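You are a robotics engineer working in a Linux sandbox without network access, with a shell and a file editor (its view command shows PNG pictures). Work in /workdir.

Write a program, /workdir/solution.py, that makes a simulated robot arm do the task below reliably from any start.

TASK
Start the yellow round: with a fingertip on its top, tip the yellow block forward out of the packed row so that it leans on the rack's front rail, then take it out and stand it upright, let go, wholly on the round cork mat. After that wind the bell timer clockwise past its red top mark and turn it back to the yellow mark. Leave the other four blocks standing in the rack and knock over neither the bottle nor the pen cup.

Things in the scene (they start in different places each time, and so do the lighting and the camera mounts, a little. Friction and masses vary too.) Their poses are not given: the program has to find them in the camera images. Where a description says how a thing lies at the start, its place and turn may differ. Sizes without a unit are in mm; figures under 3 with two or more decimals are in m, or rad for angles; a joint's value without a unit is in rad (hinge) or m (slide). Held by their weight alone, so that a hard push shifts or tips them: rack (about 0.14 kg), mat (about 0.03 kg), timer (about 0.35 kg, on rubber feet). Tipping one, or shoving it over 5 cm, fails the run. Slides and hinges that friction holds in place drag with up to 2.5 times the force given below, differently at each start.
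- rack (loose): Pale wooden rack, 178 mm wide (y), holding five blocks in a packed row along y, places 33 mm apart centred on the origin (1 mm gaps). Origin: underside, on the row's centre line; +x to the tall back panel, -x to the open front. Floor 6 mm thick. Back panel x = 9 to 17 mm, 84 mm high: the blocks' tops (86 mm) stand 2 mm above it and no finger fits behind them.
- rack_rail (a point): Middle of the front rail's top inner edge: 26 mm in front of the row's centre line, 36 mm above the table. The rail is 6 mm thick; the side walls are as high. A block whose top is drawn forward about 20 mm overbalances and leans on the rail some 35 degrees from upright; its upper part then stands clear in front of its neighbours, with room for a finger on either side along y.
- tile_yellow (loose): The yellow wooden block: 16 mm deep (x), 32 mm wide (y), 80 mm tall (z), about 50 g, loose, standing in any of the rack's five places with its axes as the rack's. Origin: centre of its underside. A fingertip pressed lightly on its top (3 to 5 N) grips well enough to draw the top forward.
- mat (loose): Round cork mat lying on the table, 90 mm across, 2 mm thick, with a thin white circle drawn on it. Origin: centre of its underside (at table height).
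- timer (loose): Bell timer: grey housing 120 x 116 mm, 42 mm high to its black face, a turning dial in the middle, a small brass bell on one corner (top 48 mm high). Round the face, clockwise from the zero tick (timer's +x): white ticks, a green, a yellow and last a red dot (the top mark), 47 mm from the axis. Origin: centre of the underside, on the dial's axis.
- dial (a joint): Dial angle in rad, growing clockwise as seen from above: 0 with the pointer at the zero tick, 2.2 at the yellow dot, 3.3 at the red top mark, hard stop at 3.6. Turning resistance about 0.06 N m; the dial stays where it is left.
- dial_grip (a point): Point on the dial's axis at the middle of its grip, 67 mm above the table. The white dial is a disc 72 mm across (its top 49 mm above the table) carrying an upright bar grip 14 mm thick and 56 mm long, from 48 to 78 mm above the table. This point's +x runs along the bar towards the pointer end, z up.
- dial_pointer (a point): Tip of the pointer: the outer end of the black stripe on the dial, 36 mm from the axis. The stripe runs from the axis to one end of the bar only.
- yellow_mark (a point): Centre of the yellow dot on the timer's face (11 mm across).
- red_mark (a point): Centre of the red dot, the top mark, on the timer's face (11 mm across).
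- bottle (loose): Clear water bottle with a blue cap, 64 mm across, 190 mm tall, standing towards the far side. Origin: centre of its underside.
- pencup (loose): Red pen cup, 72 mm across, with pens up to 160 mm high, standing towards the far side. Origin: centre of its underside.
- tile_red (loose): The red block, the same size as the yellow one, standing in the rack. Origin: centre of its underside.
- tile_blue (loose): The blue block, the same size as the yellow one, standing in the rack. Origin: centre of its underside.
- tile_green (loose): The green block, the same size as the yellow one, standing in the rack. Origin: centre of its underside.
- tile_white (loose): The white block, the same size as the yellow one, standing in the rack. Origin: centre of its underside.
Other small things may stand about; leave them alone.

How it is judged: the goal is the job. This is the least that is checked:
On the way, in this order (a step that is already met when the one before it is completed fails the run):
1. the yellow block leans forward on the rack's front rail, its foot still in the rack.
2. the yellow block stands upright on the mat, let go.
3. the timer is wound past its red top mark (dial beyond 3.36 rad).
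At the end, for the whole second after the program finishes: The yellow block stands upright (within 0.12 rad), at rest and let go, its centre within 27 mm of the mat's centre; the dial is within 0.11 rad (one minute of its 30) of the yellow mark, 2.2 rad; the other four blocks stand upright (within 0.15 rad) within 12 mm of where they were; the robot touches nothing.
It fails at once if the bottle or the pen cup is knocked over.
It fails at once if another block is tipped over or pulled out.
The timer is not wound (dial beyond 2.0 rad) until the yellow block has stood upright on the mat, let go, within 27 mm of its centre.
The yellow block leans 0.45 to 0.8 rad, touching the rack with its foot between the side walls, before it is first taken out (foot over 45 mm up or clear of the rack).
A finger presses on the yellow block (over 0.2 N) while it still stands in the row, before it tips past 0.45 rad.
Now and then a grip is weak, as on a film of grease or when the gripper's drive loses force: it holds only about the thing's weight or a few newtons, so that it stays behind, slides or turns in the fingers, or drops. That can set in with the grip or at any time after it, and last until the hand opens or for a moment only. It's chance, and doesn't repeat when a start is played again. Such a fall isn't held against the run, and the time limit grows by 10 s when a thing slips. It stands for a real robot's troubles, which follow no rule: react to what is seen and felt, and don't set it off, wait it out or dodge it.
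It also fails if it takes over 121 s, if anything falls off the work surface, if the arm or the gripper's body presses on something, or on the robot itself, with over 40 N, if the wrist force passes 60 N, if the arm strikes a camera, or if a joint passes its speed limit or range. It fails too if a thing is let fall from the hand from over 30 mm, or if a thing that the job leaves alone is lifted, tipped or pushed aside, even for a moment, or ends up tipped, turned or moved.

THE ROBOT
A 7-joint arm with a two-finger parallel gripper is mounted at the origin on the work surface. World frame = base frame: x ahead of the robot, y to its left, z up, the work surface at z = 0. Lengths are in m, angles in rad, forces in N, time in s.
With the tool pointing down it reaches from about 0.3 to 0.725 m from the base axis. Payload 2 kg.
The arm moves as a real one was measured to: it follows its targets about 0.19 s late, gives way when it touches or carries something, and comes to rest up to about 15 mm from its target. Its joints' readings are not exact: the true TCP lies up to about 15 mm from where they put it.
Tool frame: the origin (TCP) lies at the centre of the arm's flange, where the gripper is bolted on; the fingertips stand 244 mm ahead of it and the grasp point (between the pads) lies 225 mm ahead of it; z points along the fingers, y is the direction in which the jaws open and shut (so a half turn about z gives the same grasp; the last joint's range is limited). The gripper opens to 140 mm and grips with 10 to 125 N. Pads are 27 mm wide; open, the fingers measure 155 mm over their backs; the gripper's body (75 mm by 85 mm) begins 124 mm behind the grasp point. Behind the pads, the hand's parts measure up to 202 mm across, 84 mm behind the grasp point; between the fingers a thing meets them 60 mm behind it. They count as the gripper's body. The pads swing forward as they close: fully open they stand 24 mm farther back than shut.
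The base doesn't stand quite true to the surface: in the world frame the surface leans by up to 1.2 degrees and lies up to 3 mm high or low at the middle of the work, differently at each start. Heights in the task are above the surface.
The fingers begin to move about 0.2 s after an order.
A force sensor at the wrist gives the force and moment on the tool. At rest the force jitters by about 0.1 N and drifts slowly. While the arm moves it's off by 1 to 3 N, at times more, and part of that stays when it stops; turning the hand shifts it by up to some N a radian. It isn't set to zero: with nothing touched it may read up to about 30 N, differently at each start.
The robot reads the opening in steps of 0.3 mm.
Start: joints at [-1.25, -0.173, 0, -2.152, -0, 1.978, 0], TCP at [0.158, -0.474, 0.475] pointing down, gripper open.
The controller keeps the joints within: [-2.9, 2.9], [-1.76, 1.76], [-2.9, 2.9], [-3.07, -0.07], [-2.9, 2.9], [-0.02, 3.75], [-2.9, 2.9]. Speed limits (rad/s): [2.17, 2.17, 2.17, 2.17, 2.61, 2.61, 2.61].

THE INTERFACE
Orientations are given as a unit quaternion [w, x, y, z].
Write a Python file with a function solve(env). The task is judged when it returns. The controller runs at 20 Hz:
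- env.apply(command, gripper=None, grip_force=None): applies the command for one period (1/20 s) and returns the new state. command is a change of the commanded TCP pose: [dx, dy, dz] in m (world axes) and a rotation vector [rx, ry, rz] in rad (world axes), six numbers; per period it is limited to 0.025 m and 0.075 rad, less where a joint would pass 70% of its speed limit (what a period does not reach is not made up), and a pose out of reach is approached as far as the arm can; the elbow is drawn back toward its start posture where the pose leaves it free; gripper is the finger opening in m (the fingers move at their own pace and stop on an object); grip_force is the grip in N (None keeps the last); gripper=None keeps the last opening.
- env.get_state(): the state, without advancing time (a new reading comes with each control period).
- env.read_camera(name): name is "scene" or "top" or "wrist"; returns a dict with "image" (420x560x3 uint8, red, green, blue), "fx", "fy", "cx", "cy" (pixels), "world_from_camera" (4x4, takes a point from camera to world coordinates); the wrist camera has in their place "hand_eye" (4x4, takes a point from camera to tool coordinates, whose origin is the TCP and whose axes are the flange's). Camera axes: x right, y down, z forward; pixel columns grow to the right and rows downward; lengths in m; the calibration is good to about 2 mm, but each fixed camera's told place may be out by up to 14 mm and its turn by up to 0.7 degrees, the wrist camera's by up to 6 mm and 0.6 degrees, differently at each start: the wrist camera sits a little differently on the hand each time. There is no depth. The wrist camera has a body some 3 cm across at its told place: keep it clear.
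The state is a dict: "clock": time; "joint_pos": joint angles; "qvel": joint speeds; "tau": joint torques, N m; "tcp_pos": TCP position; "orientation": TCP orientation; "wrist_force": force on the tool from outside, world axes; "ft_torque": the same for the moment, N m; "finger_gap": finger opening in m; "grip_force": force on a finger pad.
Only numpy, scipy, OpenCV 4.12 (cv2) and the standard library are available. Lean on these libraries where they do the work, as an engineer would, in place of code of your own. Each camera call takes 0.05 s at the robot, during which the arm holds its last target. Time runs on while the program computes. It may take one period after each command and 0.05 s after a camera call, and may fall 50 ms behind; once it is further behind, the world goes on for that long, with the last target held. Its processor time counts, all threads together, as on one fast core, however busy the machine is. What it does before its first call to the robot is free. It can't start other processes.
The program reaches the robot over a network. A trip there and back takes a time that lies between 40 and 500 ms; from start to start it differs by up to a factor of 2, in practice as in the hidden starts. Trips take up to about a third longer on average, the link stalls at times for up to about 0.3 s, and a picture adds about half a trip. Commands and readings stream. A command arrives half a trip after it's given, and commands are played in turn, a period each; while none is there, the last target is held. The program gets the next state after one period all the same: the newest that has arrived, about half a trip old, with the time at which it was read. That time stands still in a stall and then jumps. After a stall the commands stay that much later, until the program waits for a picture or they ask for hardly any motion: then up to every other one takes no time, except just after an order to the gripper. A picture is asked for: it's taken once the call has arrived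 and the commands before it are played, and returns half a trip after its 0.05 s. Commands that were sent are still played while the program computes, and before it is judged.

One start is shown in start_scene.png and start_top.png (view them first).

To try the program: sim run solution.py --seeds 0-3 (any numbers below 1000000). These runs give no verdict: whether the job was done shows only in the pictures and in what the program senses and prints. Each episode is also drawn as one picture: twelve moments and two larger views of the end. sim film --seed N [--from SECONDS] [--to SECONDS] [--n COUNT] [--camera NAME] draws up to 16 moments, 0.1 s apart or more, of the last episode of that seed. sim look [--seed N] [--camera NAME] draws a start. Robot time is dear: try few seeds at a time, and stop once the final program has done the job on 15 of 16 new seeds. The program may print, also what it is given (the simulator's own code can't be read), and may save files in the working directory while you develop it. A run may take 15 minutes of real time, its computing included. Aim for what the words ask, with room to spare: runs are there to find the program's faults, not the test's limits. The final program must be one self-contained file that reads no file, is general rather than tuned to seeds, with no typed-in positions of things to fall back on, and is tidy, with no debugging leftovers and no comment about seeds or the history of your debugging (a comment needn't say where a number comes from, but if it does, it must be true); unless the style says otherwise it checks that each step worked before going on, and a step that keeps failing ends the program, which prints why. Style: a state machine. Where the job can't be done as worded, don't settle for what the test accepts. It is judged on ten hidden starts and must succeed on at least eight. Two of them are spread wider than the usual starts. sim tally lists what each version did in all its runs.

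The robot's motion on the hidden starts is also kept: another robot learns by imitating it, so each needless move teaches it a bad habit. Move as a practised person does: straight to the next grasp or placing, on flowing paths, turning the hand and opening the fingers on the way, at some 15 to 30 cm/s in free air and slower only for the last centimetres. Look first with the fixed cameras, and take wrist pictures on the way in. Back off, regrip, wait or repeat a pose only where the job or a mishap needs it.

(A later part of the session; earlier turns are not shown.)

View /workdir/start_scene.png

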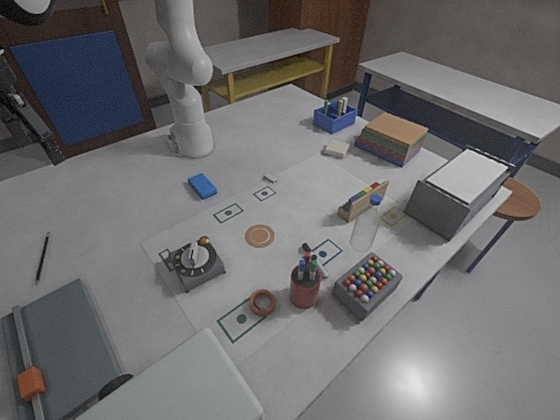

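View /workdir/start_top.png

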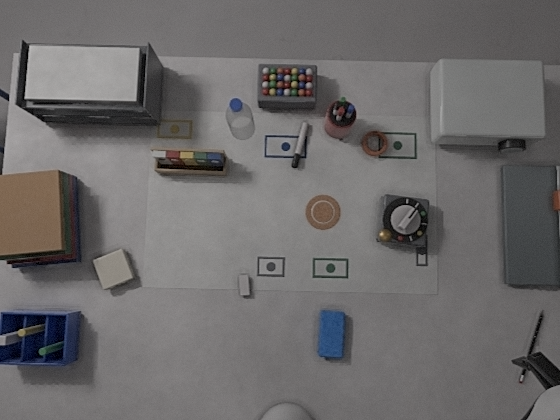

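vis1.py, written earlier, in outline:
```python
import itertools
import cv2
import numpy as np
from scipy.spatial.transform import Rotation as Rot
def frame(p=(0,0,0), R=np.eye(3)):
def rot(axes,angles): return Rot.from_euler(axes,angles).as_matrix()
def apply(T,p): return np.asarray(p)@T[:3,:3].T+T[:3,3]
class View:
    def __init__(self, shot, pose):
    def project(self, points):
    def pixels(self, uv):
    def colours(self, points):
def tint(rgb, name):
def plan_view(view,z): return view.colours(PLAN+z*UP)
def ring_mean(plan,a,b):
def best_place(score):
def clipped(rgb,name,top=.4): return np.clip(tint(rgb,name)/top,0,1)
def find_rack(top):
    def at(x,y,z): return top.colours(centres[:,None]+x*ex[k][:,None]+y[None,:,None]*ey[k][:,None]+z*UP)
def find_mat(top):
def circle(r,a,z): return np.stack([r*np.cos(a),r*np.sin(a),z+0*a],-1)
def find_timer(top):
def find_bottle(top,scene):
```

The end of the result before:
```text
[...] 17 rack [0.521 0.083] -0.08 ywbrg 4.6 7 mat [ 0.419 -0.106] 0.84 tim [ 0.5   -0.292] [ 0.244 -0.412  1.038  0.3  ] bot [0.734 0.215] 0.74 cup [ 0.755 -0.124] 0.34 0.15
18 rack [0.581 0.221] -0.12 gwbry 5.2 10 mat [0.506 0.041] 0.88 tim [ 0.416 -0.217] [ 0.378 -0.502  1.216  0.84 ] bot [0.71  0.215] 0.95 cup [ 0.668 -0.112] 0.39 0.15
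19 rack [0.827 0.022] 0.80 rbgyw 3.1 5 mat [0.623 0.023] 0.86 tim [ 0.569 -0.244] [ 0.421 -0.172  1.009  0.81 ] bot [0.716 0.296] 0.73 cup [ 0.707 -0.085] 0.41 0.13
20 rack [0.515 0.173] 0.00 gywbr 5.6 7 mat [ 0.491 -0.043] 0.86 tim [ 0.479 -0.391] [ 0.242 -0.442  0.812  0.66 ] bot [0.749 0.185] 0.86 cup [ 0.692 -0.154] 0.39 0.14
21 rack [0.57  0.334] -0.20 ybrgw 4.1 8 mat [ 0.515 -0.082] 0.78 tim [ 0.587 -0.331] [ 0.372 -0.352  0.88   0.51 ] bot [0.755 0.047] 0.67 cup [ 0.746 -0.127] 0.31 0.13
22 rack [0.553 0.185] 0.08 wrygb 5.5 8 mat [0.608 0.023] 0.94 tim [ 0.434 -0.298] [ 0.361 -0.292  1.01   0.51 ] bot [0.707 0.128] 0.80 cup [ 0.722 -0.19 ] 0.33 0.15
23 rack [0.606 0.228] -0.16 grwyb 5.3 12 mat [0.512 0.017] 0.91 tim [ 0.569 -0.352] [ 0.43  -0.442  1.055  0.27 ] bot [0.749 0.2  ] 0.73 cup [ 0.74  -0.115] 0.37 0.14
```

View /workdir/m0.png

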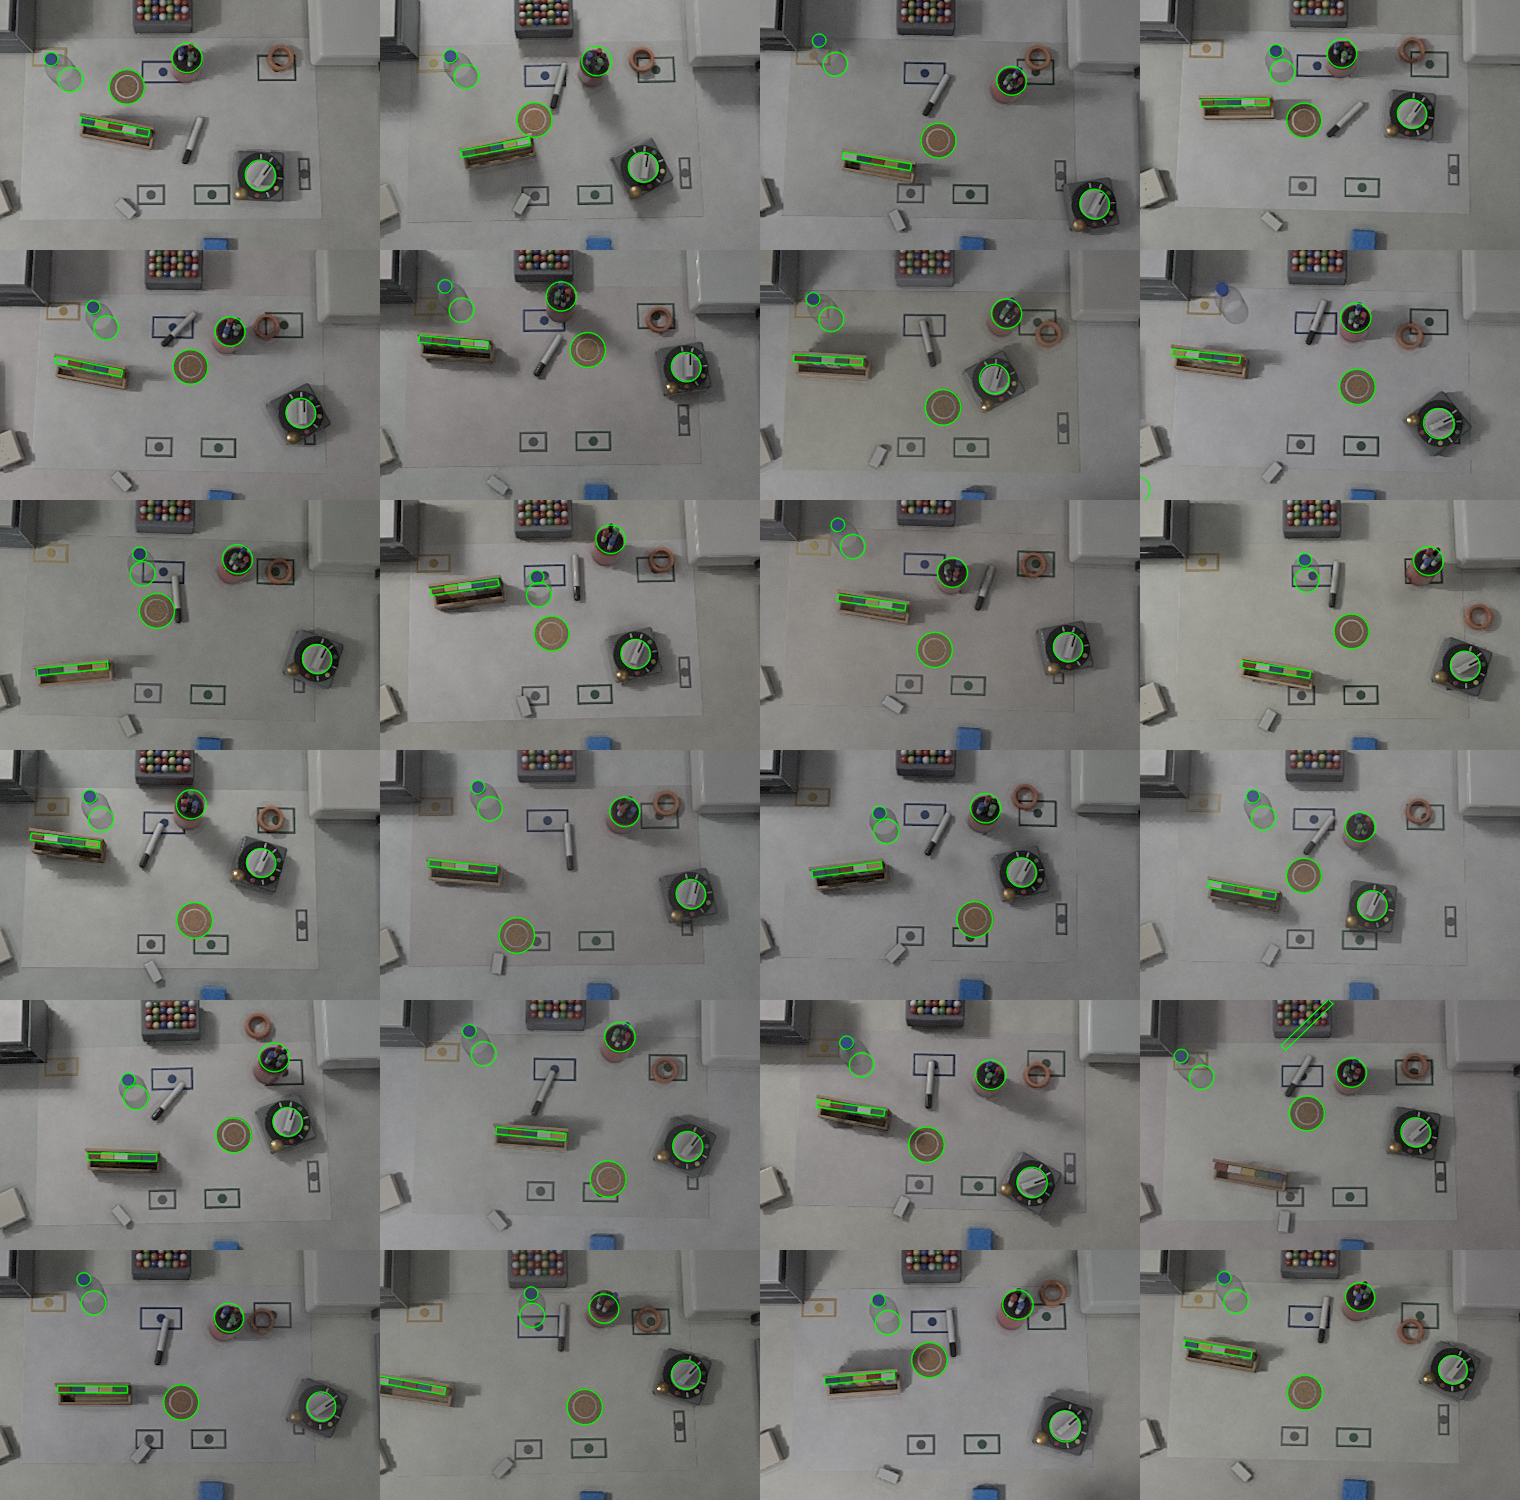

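```bash
cd /workdir; cat > rec.py <<'E'
import pickle, numpy as np, time
class Rec:
    def __init__(s,env): s.env=env; s.log=[]; s.pics=[]; s.id=None; s.notes=[]
    def apply(s,c,gripper=None,grip_force=None):
        st=s.env.apply(c,gripper=gripper,grip_force=grip_force); s.log.append((np.array(c),gripper,st)); return st
    def get_state(s): return s.env.get_state()
    def read_camera(s,n):
        a=s.env.get_state(); d=s.env.read_camera(n); s.pics.append((n,d,s.env.get_state(),len(s.log),a))
        if s.id is None: s.id=int(d['image'].sum())%1000000
        return d
    def save(s):
        pickle.dump(dict(log=s.log,pics=s.pics,notes=s.notes),open('data/run_%d.pkl'%s.id,'wb')); print('id',s.id)
E
cat > go.sh <<'E'
#!/bin/bash
# go.sh program seeds tag
sim run $1 --seeds $2 $4 > log_$3.txt; cat log_$3.txt
python3 - <<P
import re,os
t=open('log_$3.txt').read()
for blk in re.split(r'(?m)^(?=seed \d+:)',t):
    m=re.match(r'seed (\d+):.*?id (\d+)',blk,re.S)
    if m: os.rename(f'data/run_{m[2]}.pkl',f'data/$3_{m[1]}.pkl')
P
E
chmod +x go.sh
cat > probe1.py <<'E'
import sys; sys.path.insert(0,'/workdir')
from vis1 import *
from rec import Rec
def tool(yaw,pitch=0): return rot('z',yaw)@rot('y',-pitch)@np.diag([1.,-1,-1])
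def solve(env):
    env=Rec(env)
    try: run(env)
    finally: env.save()
def run(env):
    d=env.read_camera('top'); v=View(d,d['world_from_camera']); env.read_camera('wrist')
    rk,yaw,order,_,_=find_rack(v); mat,_=find_mat(v); tm=find_timer(v)
    s=env.get_state(); C={'p':s['tcp_pos'].copy(),'R':Rot.from_quat(s['orientation'],scalar_first=True)}
    def go(tip,R,T,g=None):
        R=Rot.from_matrix(R); tip0=C['p']+C['R'].apply([0,0,.244]); R0=C['R']; rv=(R*R0.inv()).as_rotvec()
        n=int(T*20)
        for i in range(1,n+1):
            u=i/n; u=u**3*(10-15*u+6*u*u)
            Rn=Rot.from_rotvec(rv*u)*R0; p=tip0+(tip-tip0)*u-Rn.apply([0,0,.244])
            env.apply(np.r_[p-C['p'],(Rn*C['R'].inv()).as_rotvec()],gripper=g); C['p']=p;C['R']=Rn
    def wait(T,g=None):
        for i in range(int(T*20)): env.apply(np.zeros(6),gripper=g)
    def step(d):
        C['p']=C['p']+d; return env.apply(np.r_[d,0,0,0])
    F=frame(rk,rot('z',yaw)); y=(list(order).index(0)-2)*.033
    go(apply(F,[-.01,y,.19]),tool(yaw),3.5,0.); env.read_camera('wrist');wait(1);env.read_camera('wrist')
    go(apply(F,[0,y,.125]),tool(yaw),1);wait(1);env.read_camera('wrist')
    go(apply(F,[-.05,y,.13]),tool(yaw,.35),1.5,.06);wait(1);env.read_camera('wrist')
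    go(apply(F,[-.05,y,.2]),tool(yaw,.2),1)
    go(mat+[0,0,.2],tool(0),2,0.);wait(.5);env.read_camera('wrist')
    go(mat+[0,0,.03],tool(0),1.5);wait(1);env.read_camera('wrist')
    f0=env.get_state()['wrist_force'][2]
    for i in range(140):
        s=step(np.array([0,0,-.0005]))
        if s['wrist_force'][2]-f0>10:break
    wait(1.5);env.read_camera('wrist')
    for i in range(30): step(np.array([0,0,.0005]))
    go(mat+[0,0,.2],tool(0),1.5)
    ty=tm[2]-tm[4]+np.pi/2
    go(tm[0]+[0,0,.17],tool(ty),2.5,.085);wait(.5);env.read_camera('wrist')
    go(tm[0]+[0,0,.11],tool(ty),1);wait(1);env.read_camera('wrist')
    for k in (1,2):
        go(tm[0]+[0,0,.11],tool(ty-1.4*k),2.2);wait(.7);env.read_camera('wrist')
E
./go.sh probe1.py 2 p1
```

```text
seed 2: ran (41.07 s, 0.06 s of it while the program computed)
  peaks (forces smoothed over 0.04 s; joint_speed as a share of its limit): {'wrist_N': 13.0, 'joint_speed': 0.5}
  printed:
    id 757191
seed 2 drawn, picture: /workdir/pics/film_27_2.png
1 run
```

```bash
cd /workdir; python3 -c "import matplotlib" ; cat > an.py <<'E'
import pickle,cv2,numpy as np
from scipy.spatial.transform import Rotation as Rot
np.set_printoptions(precision=4,suppress=True,linewidth=200)
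def load(n): return pickle.load(open(f'data/{n}.pkl','rb'))
def sheet(ims,fn,cols=3,gain=1.4):
    ims=list(ims)
    while len(ims)%cols: ims.append(0*ims[0])
    cv2.imwrite(fn,cv2.convertScaleAbs(np.vstack([np.hstack(ims[i:i+cols]) for i in range(0,len(ims),cols)]),alpha=gain))
def plot(series,fn,W=1600,H=170):
    out=[]
    for name,t,Y in series:
        im=np.full((H,W,3),255,np.uint8);Y=np.asarray(Y).reshape(len(t),-1);lo,hi=Y.min(),Y.max()+1e-9
        X=lambda t_:(t_-t[0])/(t[-1]-t[0])*(W-1)
        for s in range(int(np.ceil(t[0])),int(t[-1])+1):
            cv2.line(im,(int(X(s)),0),(int(X(s)),H),(230,230,230));cv2.putText(im,str(s),(int(X(s)),H-2),0,.35,(90,90,90))
        if lo<0<hi: y0=int(H-5-(0-lo)/(hi-lo)*(H-10));cv2.line(im,(0,y0),(W,y0),(180,180,180))
        for k in range(Y.shape[1]):
            cv2.polylines(im,[np.int32(np.c_[X(t),H-5-(Y[:,k]-lo)/(hi-lo)*(H-10)])],False,[(0,0,255),(0,150,0),(255,0,0),(0,0,0),(200,0,200),(0,180,180),(180,180,0)][k],1,cv2.LINE_AA)
        cv2.putText(im,f'{name} [{lo:.3f},{hi:.3f}]',(5,14),0,.5,(0,0,0));im[-1]=0;out.append(im)
    cv2.imwrite(fn,np.vstack(out))
def traces(r,fn,t0=0,t1=1e9):
    L=r['log'];g=lambda k:np.array([l[2][k] for l in L]);t=g('clock');s0=r['pics'][0][2]
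    cmd=s0['tcp_pos']+np.cumsum([l[0][:3] for l in L],0);R=Rot.from_quat(s0['orientation'],scalar_first=True);Rs=[]
    for l in L: R=Rot.from_rotvec(l[0][3:])*R;Rs.append(R)
    Rs=Rot.concatenate(Rs);Rm=Rot.from_quat(g('orientation'),scalar_first=True)
    tip=g('tcp_pos')+Rm.apply([0,0,.244]);ct=cmd+Rs.apply([0,0,.244]);m=(t>=t0)&(t<=t1)
    sp=np.r_[0,np.linalg.norm(np.diff(tip,axis=0),axis=1)/np.maximum(np.diff(t),.05)]
    plot([(n,t[m],Y[m]) for n,Y in [('tip',tip-(tip[m][0] if t0 else 0)),('speed',sp),('tip err mm',np.clip((tip-ct)*1e3,-20,20)),('rot err',np.clip((Rm*Rs.inv()).as_rotvec(),-.05,.05)),('F',g('wrist_force')-g('wrist_force')[0]),('M',g('ft_torque')-g('ft_torque')[0]),('gap',g('finger_gap')),('gf',g('grip_force')),('q',g('joint_pos'))]],fn)
    return t,tip,ct,g
E
python3 - <<'E'
from an import *
r=load('p1_2')
sheet([p[1]['image'][...,::-1] for p in r['pics'][1:]],'m0.png')
t,tip,ct,g=traces(r,'m1.png')
for p in r['pics']: print(p[4]['clock'],p[2]['clock'],p[3],r['log'][min(p[3],len(t)-1)][2]['clock'],[l[2]['clock'] for l in r['log'][p[3]:p[3]+6]])
E
```

View /workdir/m0.png

View /workdir/m1.png

View /workdir/pics/film_27_2.png

```text
0.0 0.2583 0 0.7417 [0.7417, 0.7917, 0.8417, 0.8917, 0.9417, 0.9917]
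0.2583 0.6333 0 0.7417 [0.7417, 0.7917, 0.8417, 0.8917, 0.9417, 0.9917]
4.1917 4.5583 70 4.6083 [4.6083, 4.6583, 4.7, 4.7583, 4.8, 4.8583]
5.55 5.925 90 5.9833 [5.9833, 6.0333, 6.0833, 6.1333, 6.1833, 6.225]
7.925 8.3083 130 8.3583 [8.3583, 8.4083, 8.45, 8.5083, 8.5583, 8.6]
10.8083 11.175 180 11.225 [11.225, 11.2667, 11.3167, 11.375, 11.4167, 11.4667]
14.675 15.0333 250 15.0917 [15.0917, 15.1417, 15.1917, 15.2417, 15.2917, 15.3417]
17.5417 17.9083 300 17.9583 [17.9583, 18.0083, 18.0583, 18.1083, 18.1583, 18.2083]
24.0083 24.3667 422 24.425 [24.425, 24.475, 24.525, 24.575, 24.625, 24.675]
30.375 30.75 542 30.8 [30.8, 30.85, 30.9, 30.95, 31.0, 31.05]
32.75 33.125 582 33.175 [33.175, 33.2167, 33.275, 33.325, 33.375, 33.425]
36.025 36.3917 640 36.4417 [36.4417, 36.5, 36.55, 36.6, 36.65, 36.7]
39.3 39.6667 698 39.3 []
Traceback (most recent call last):
  File "<string>", line 1, in <module>
    import matplotlib
ModuleNotFoundError: No module named 'matplotlib'
```

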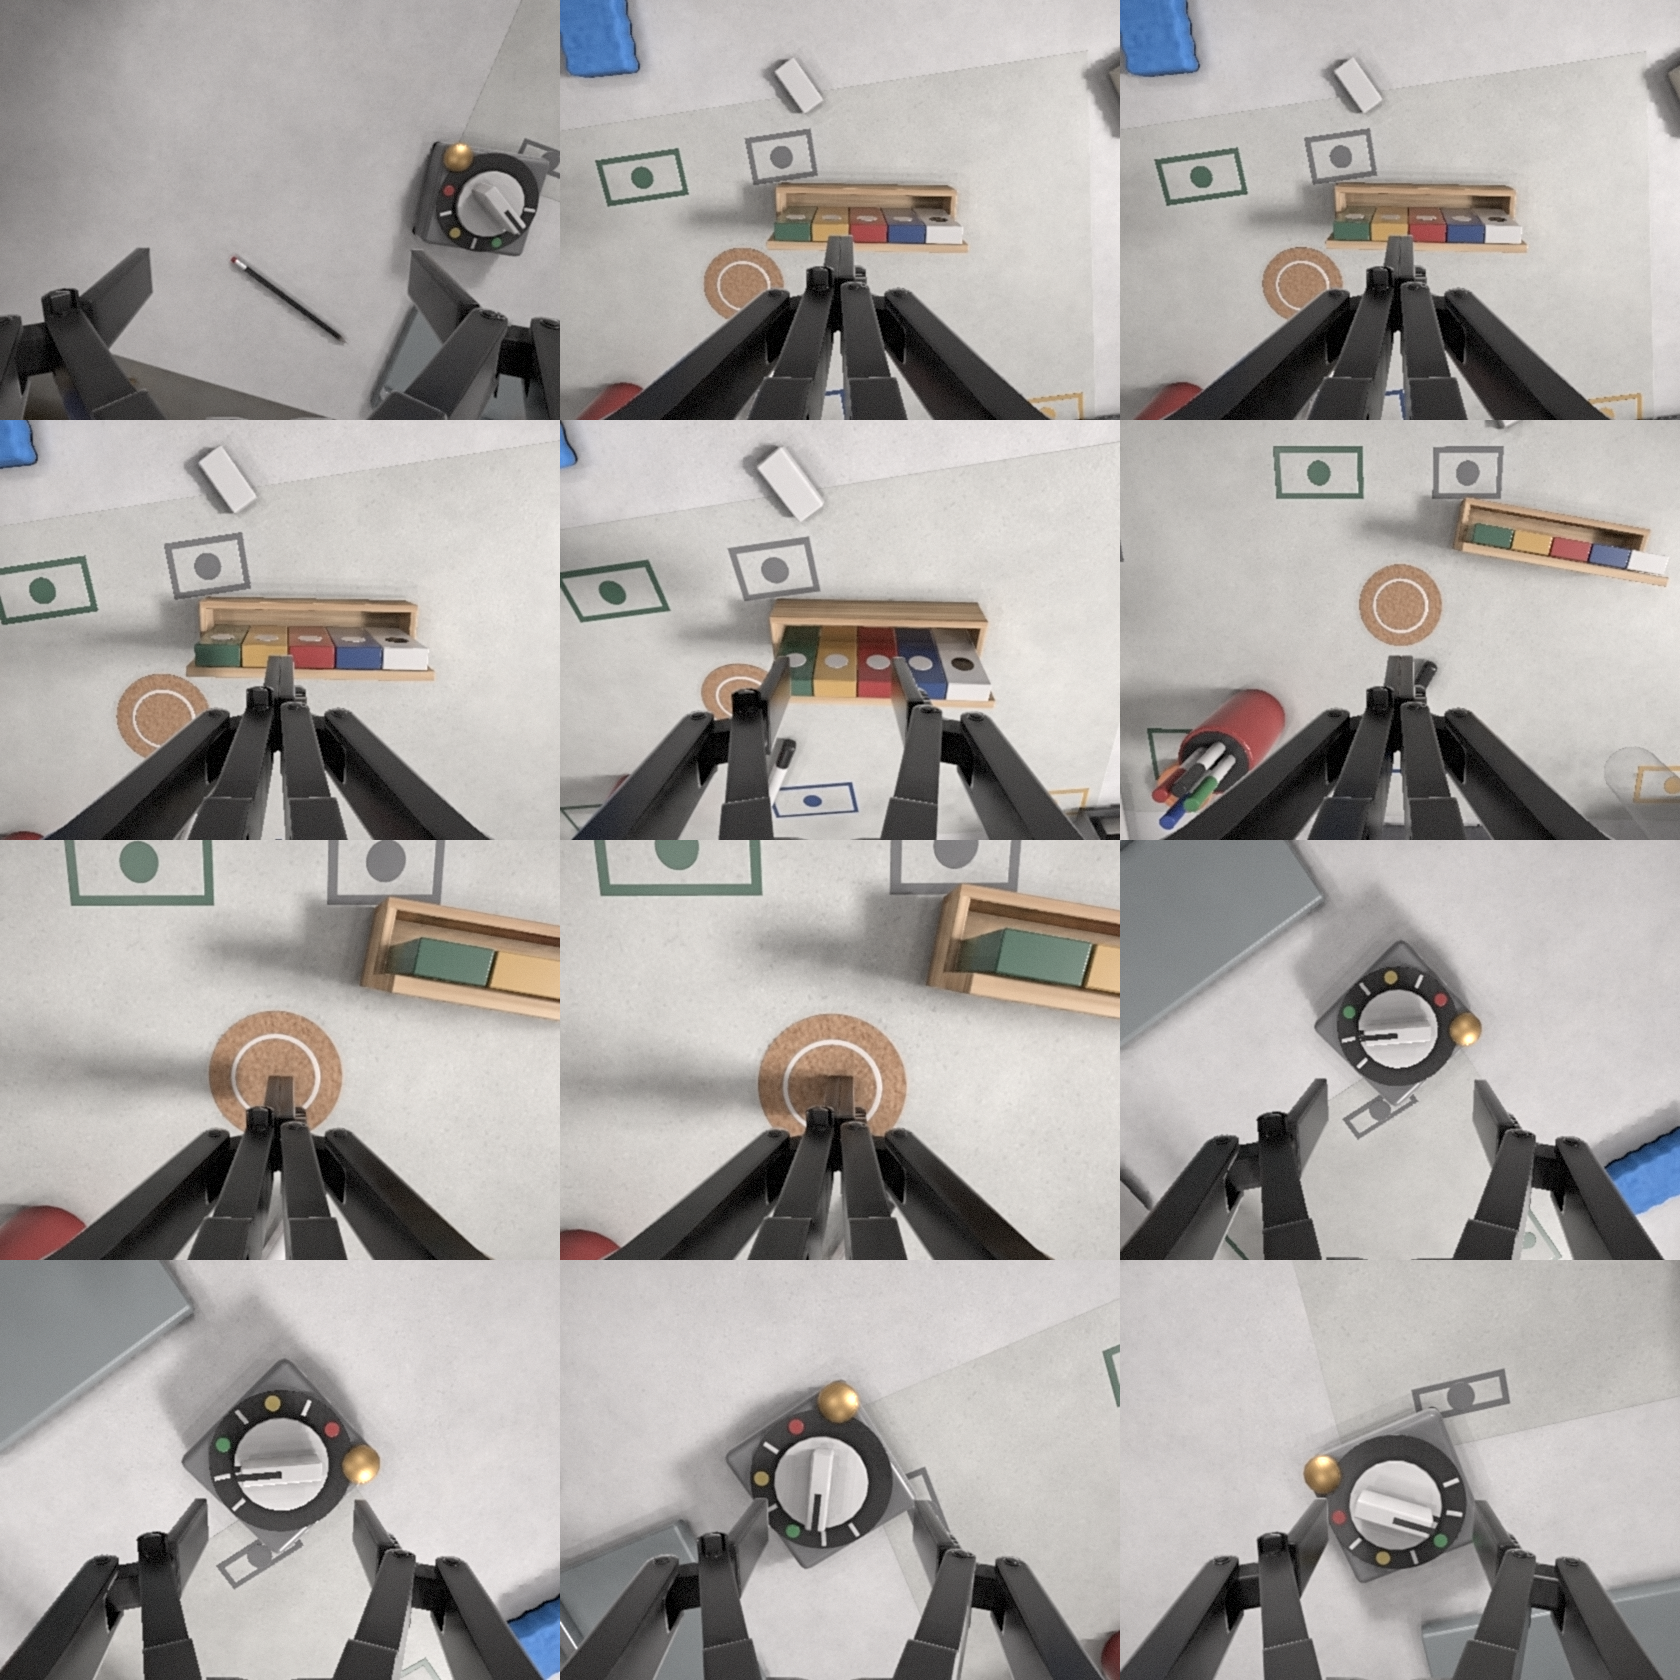

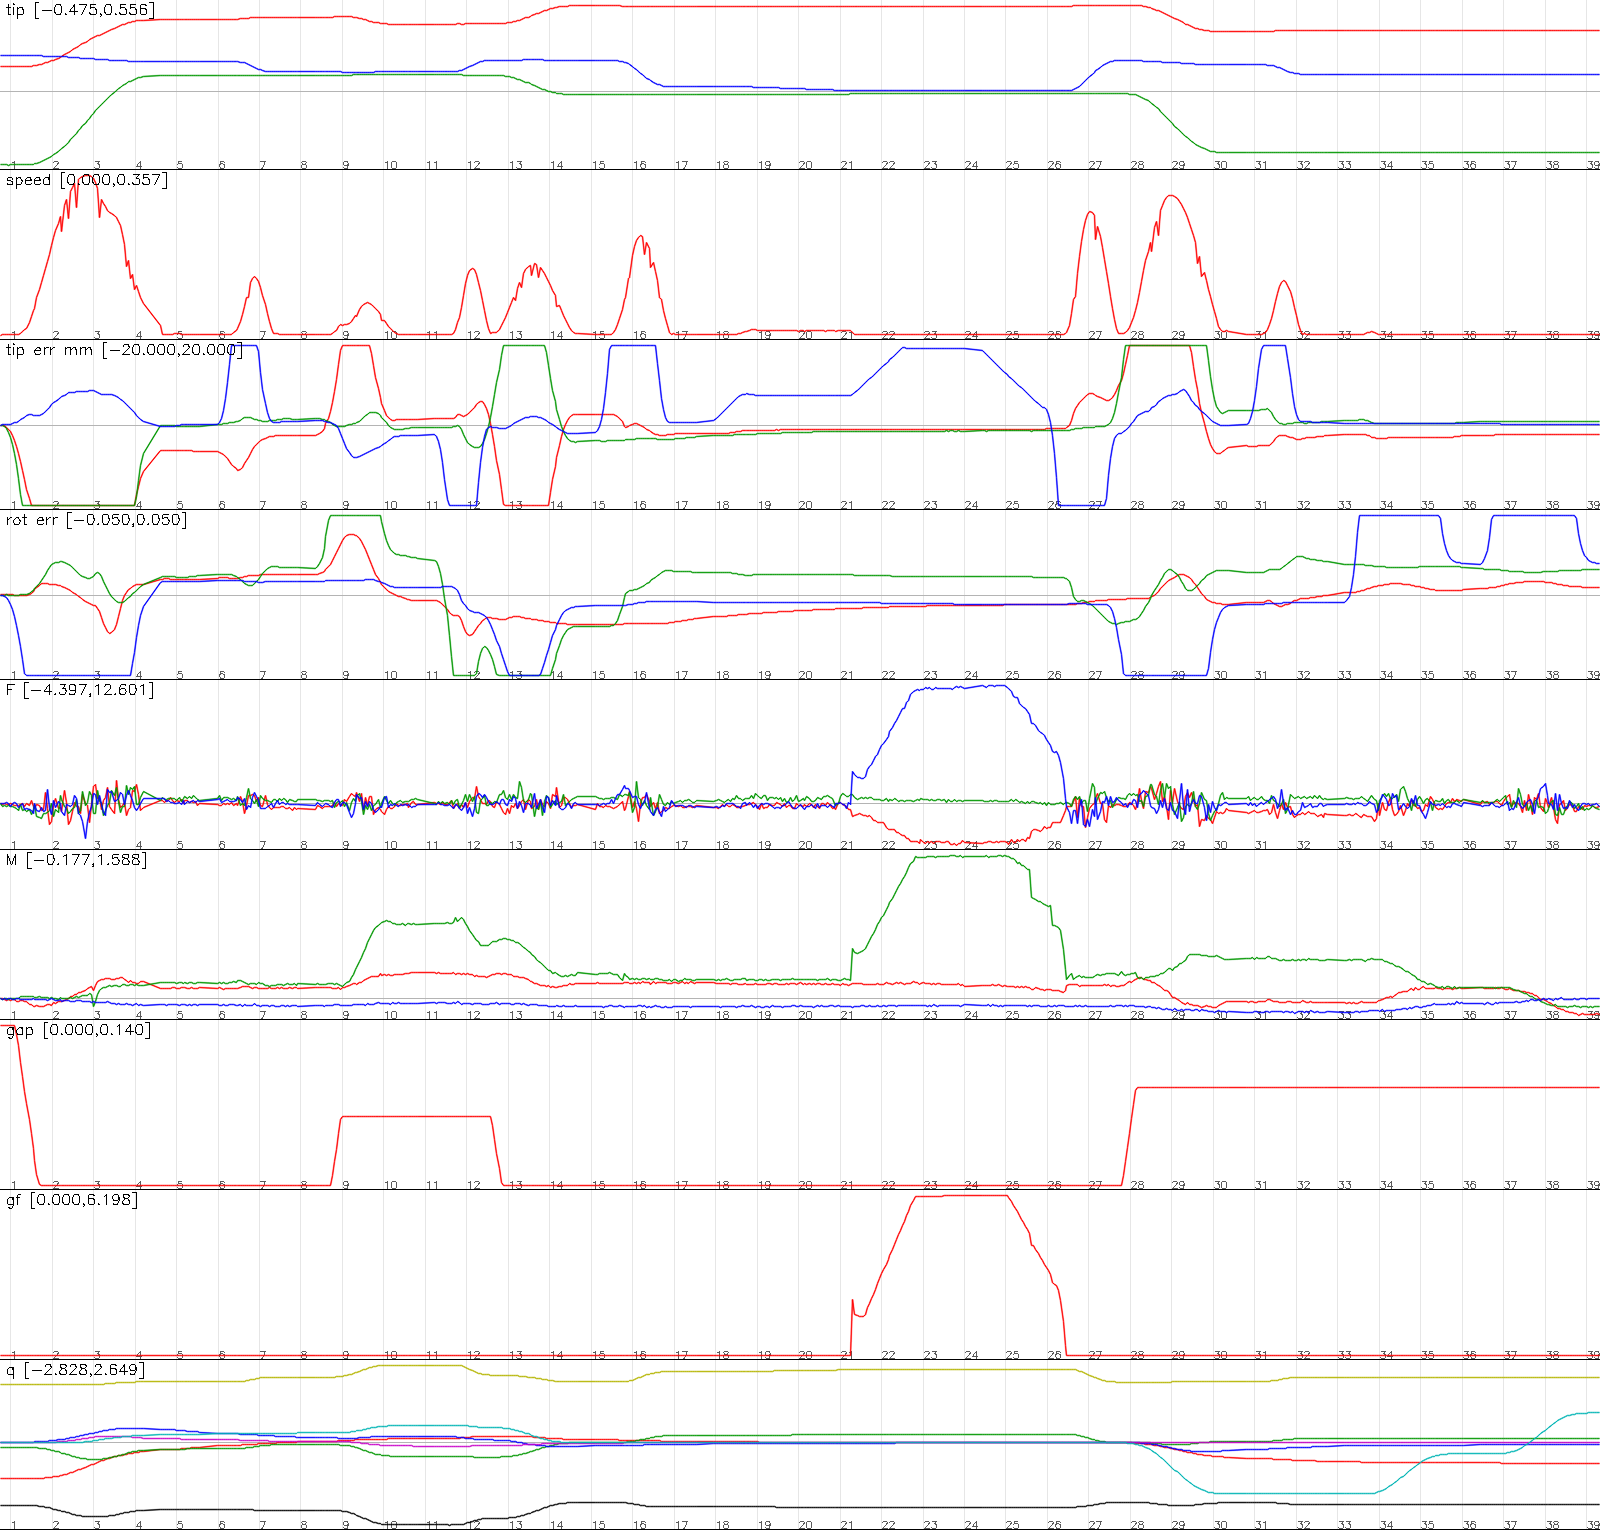

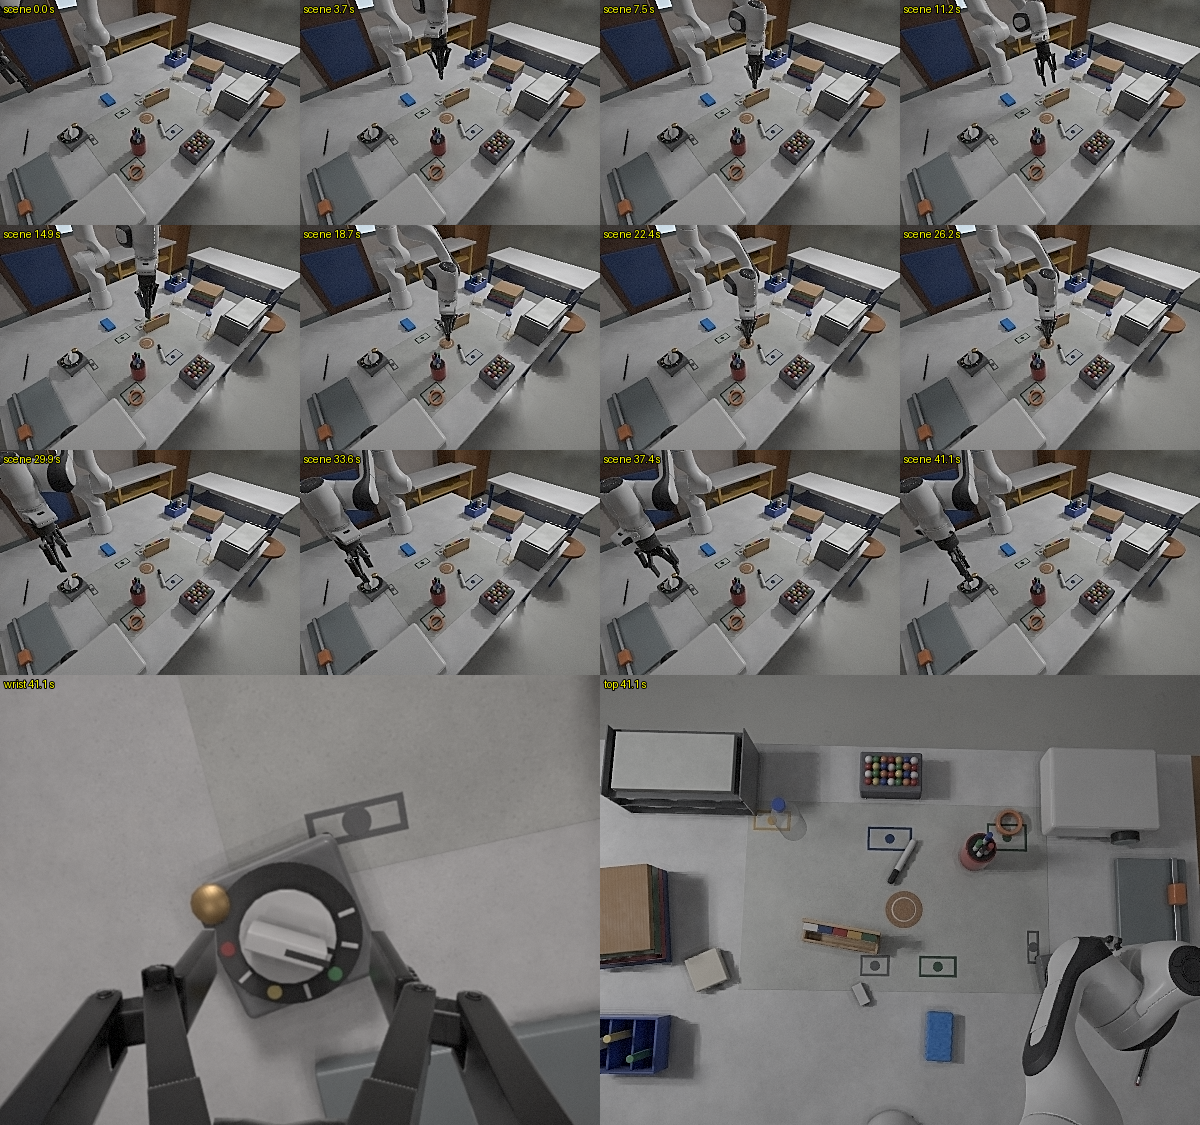

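```bash
cd /workdir; python3 - <<'E'
from an import *
r=load('p1_2');P=[p[1]['image'][...,::-1] for p in r['pics'][1:]]
z=lambda im,x,y,w=266,h=140:cv2.resize(im[y:y+h,x:x+w],(798,420),interpolation=cv2.INTER_CUBIC)
sheet([z(P[3],175,160),z(P[4],190,165),z(P[9],180,140,200,105),z(P[11],170,180,228,120),z(P[10],170,160,228,120),z(P[7],215,200,133,70)],'m0.png',2)
ims=[]
for s in range(12):
    im=load(f's{s:03d}')['wrist']['image'][...,::-1]
    ims.append(cv2.resize(np.hstack([im[220:330,70:170],im[220:330,385:485]]),None,fx=2.6,fy=2.6,interpolation=cv2.INTER_CUBIC))
sheet(ims,'m1.png',3,1.8)
E
```

View /workdir/m0.png

View /workdir/m1.png

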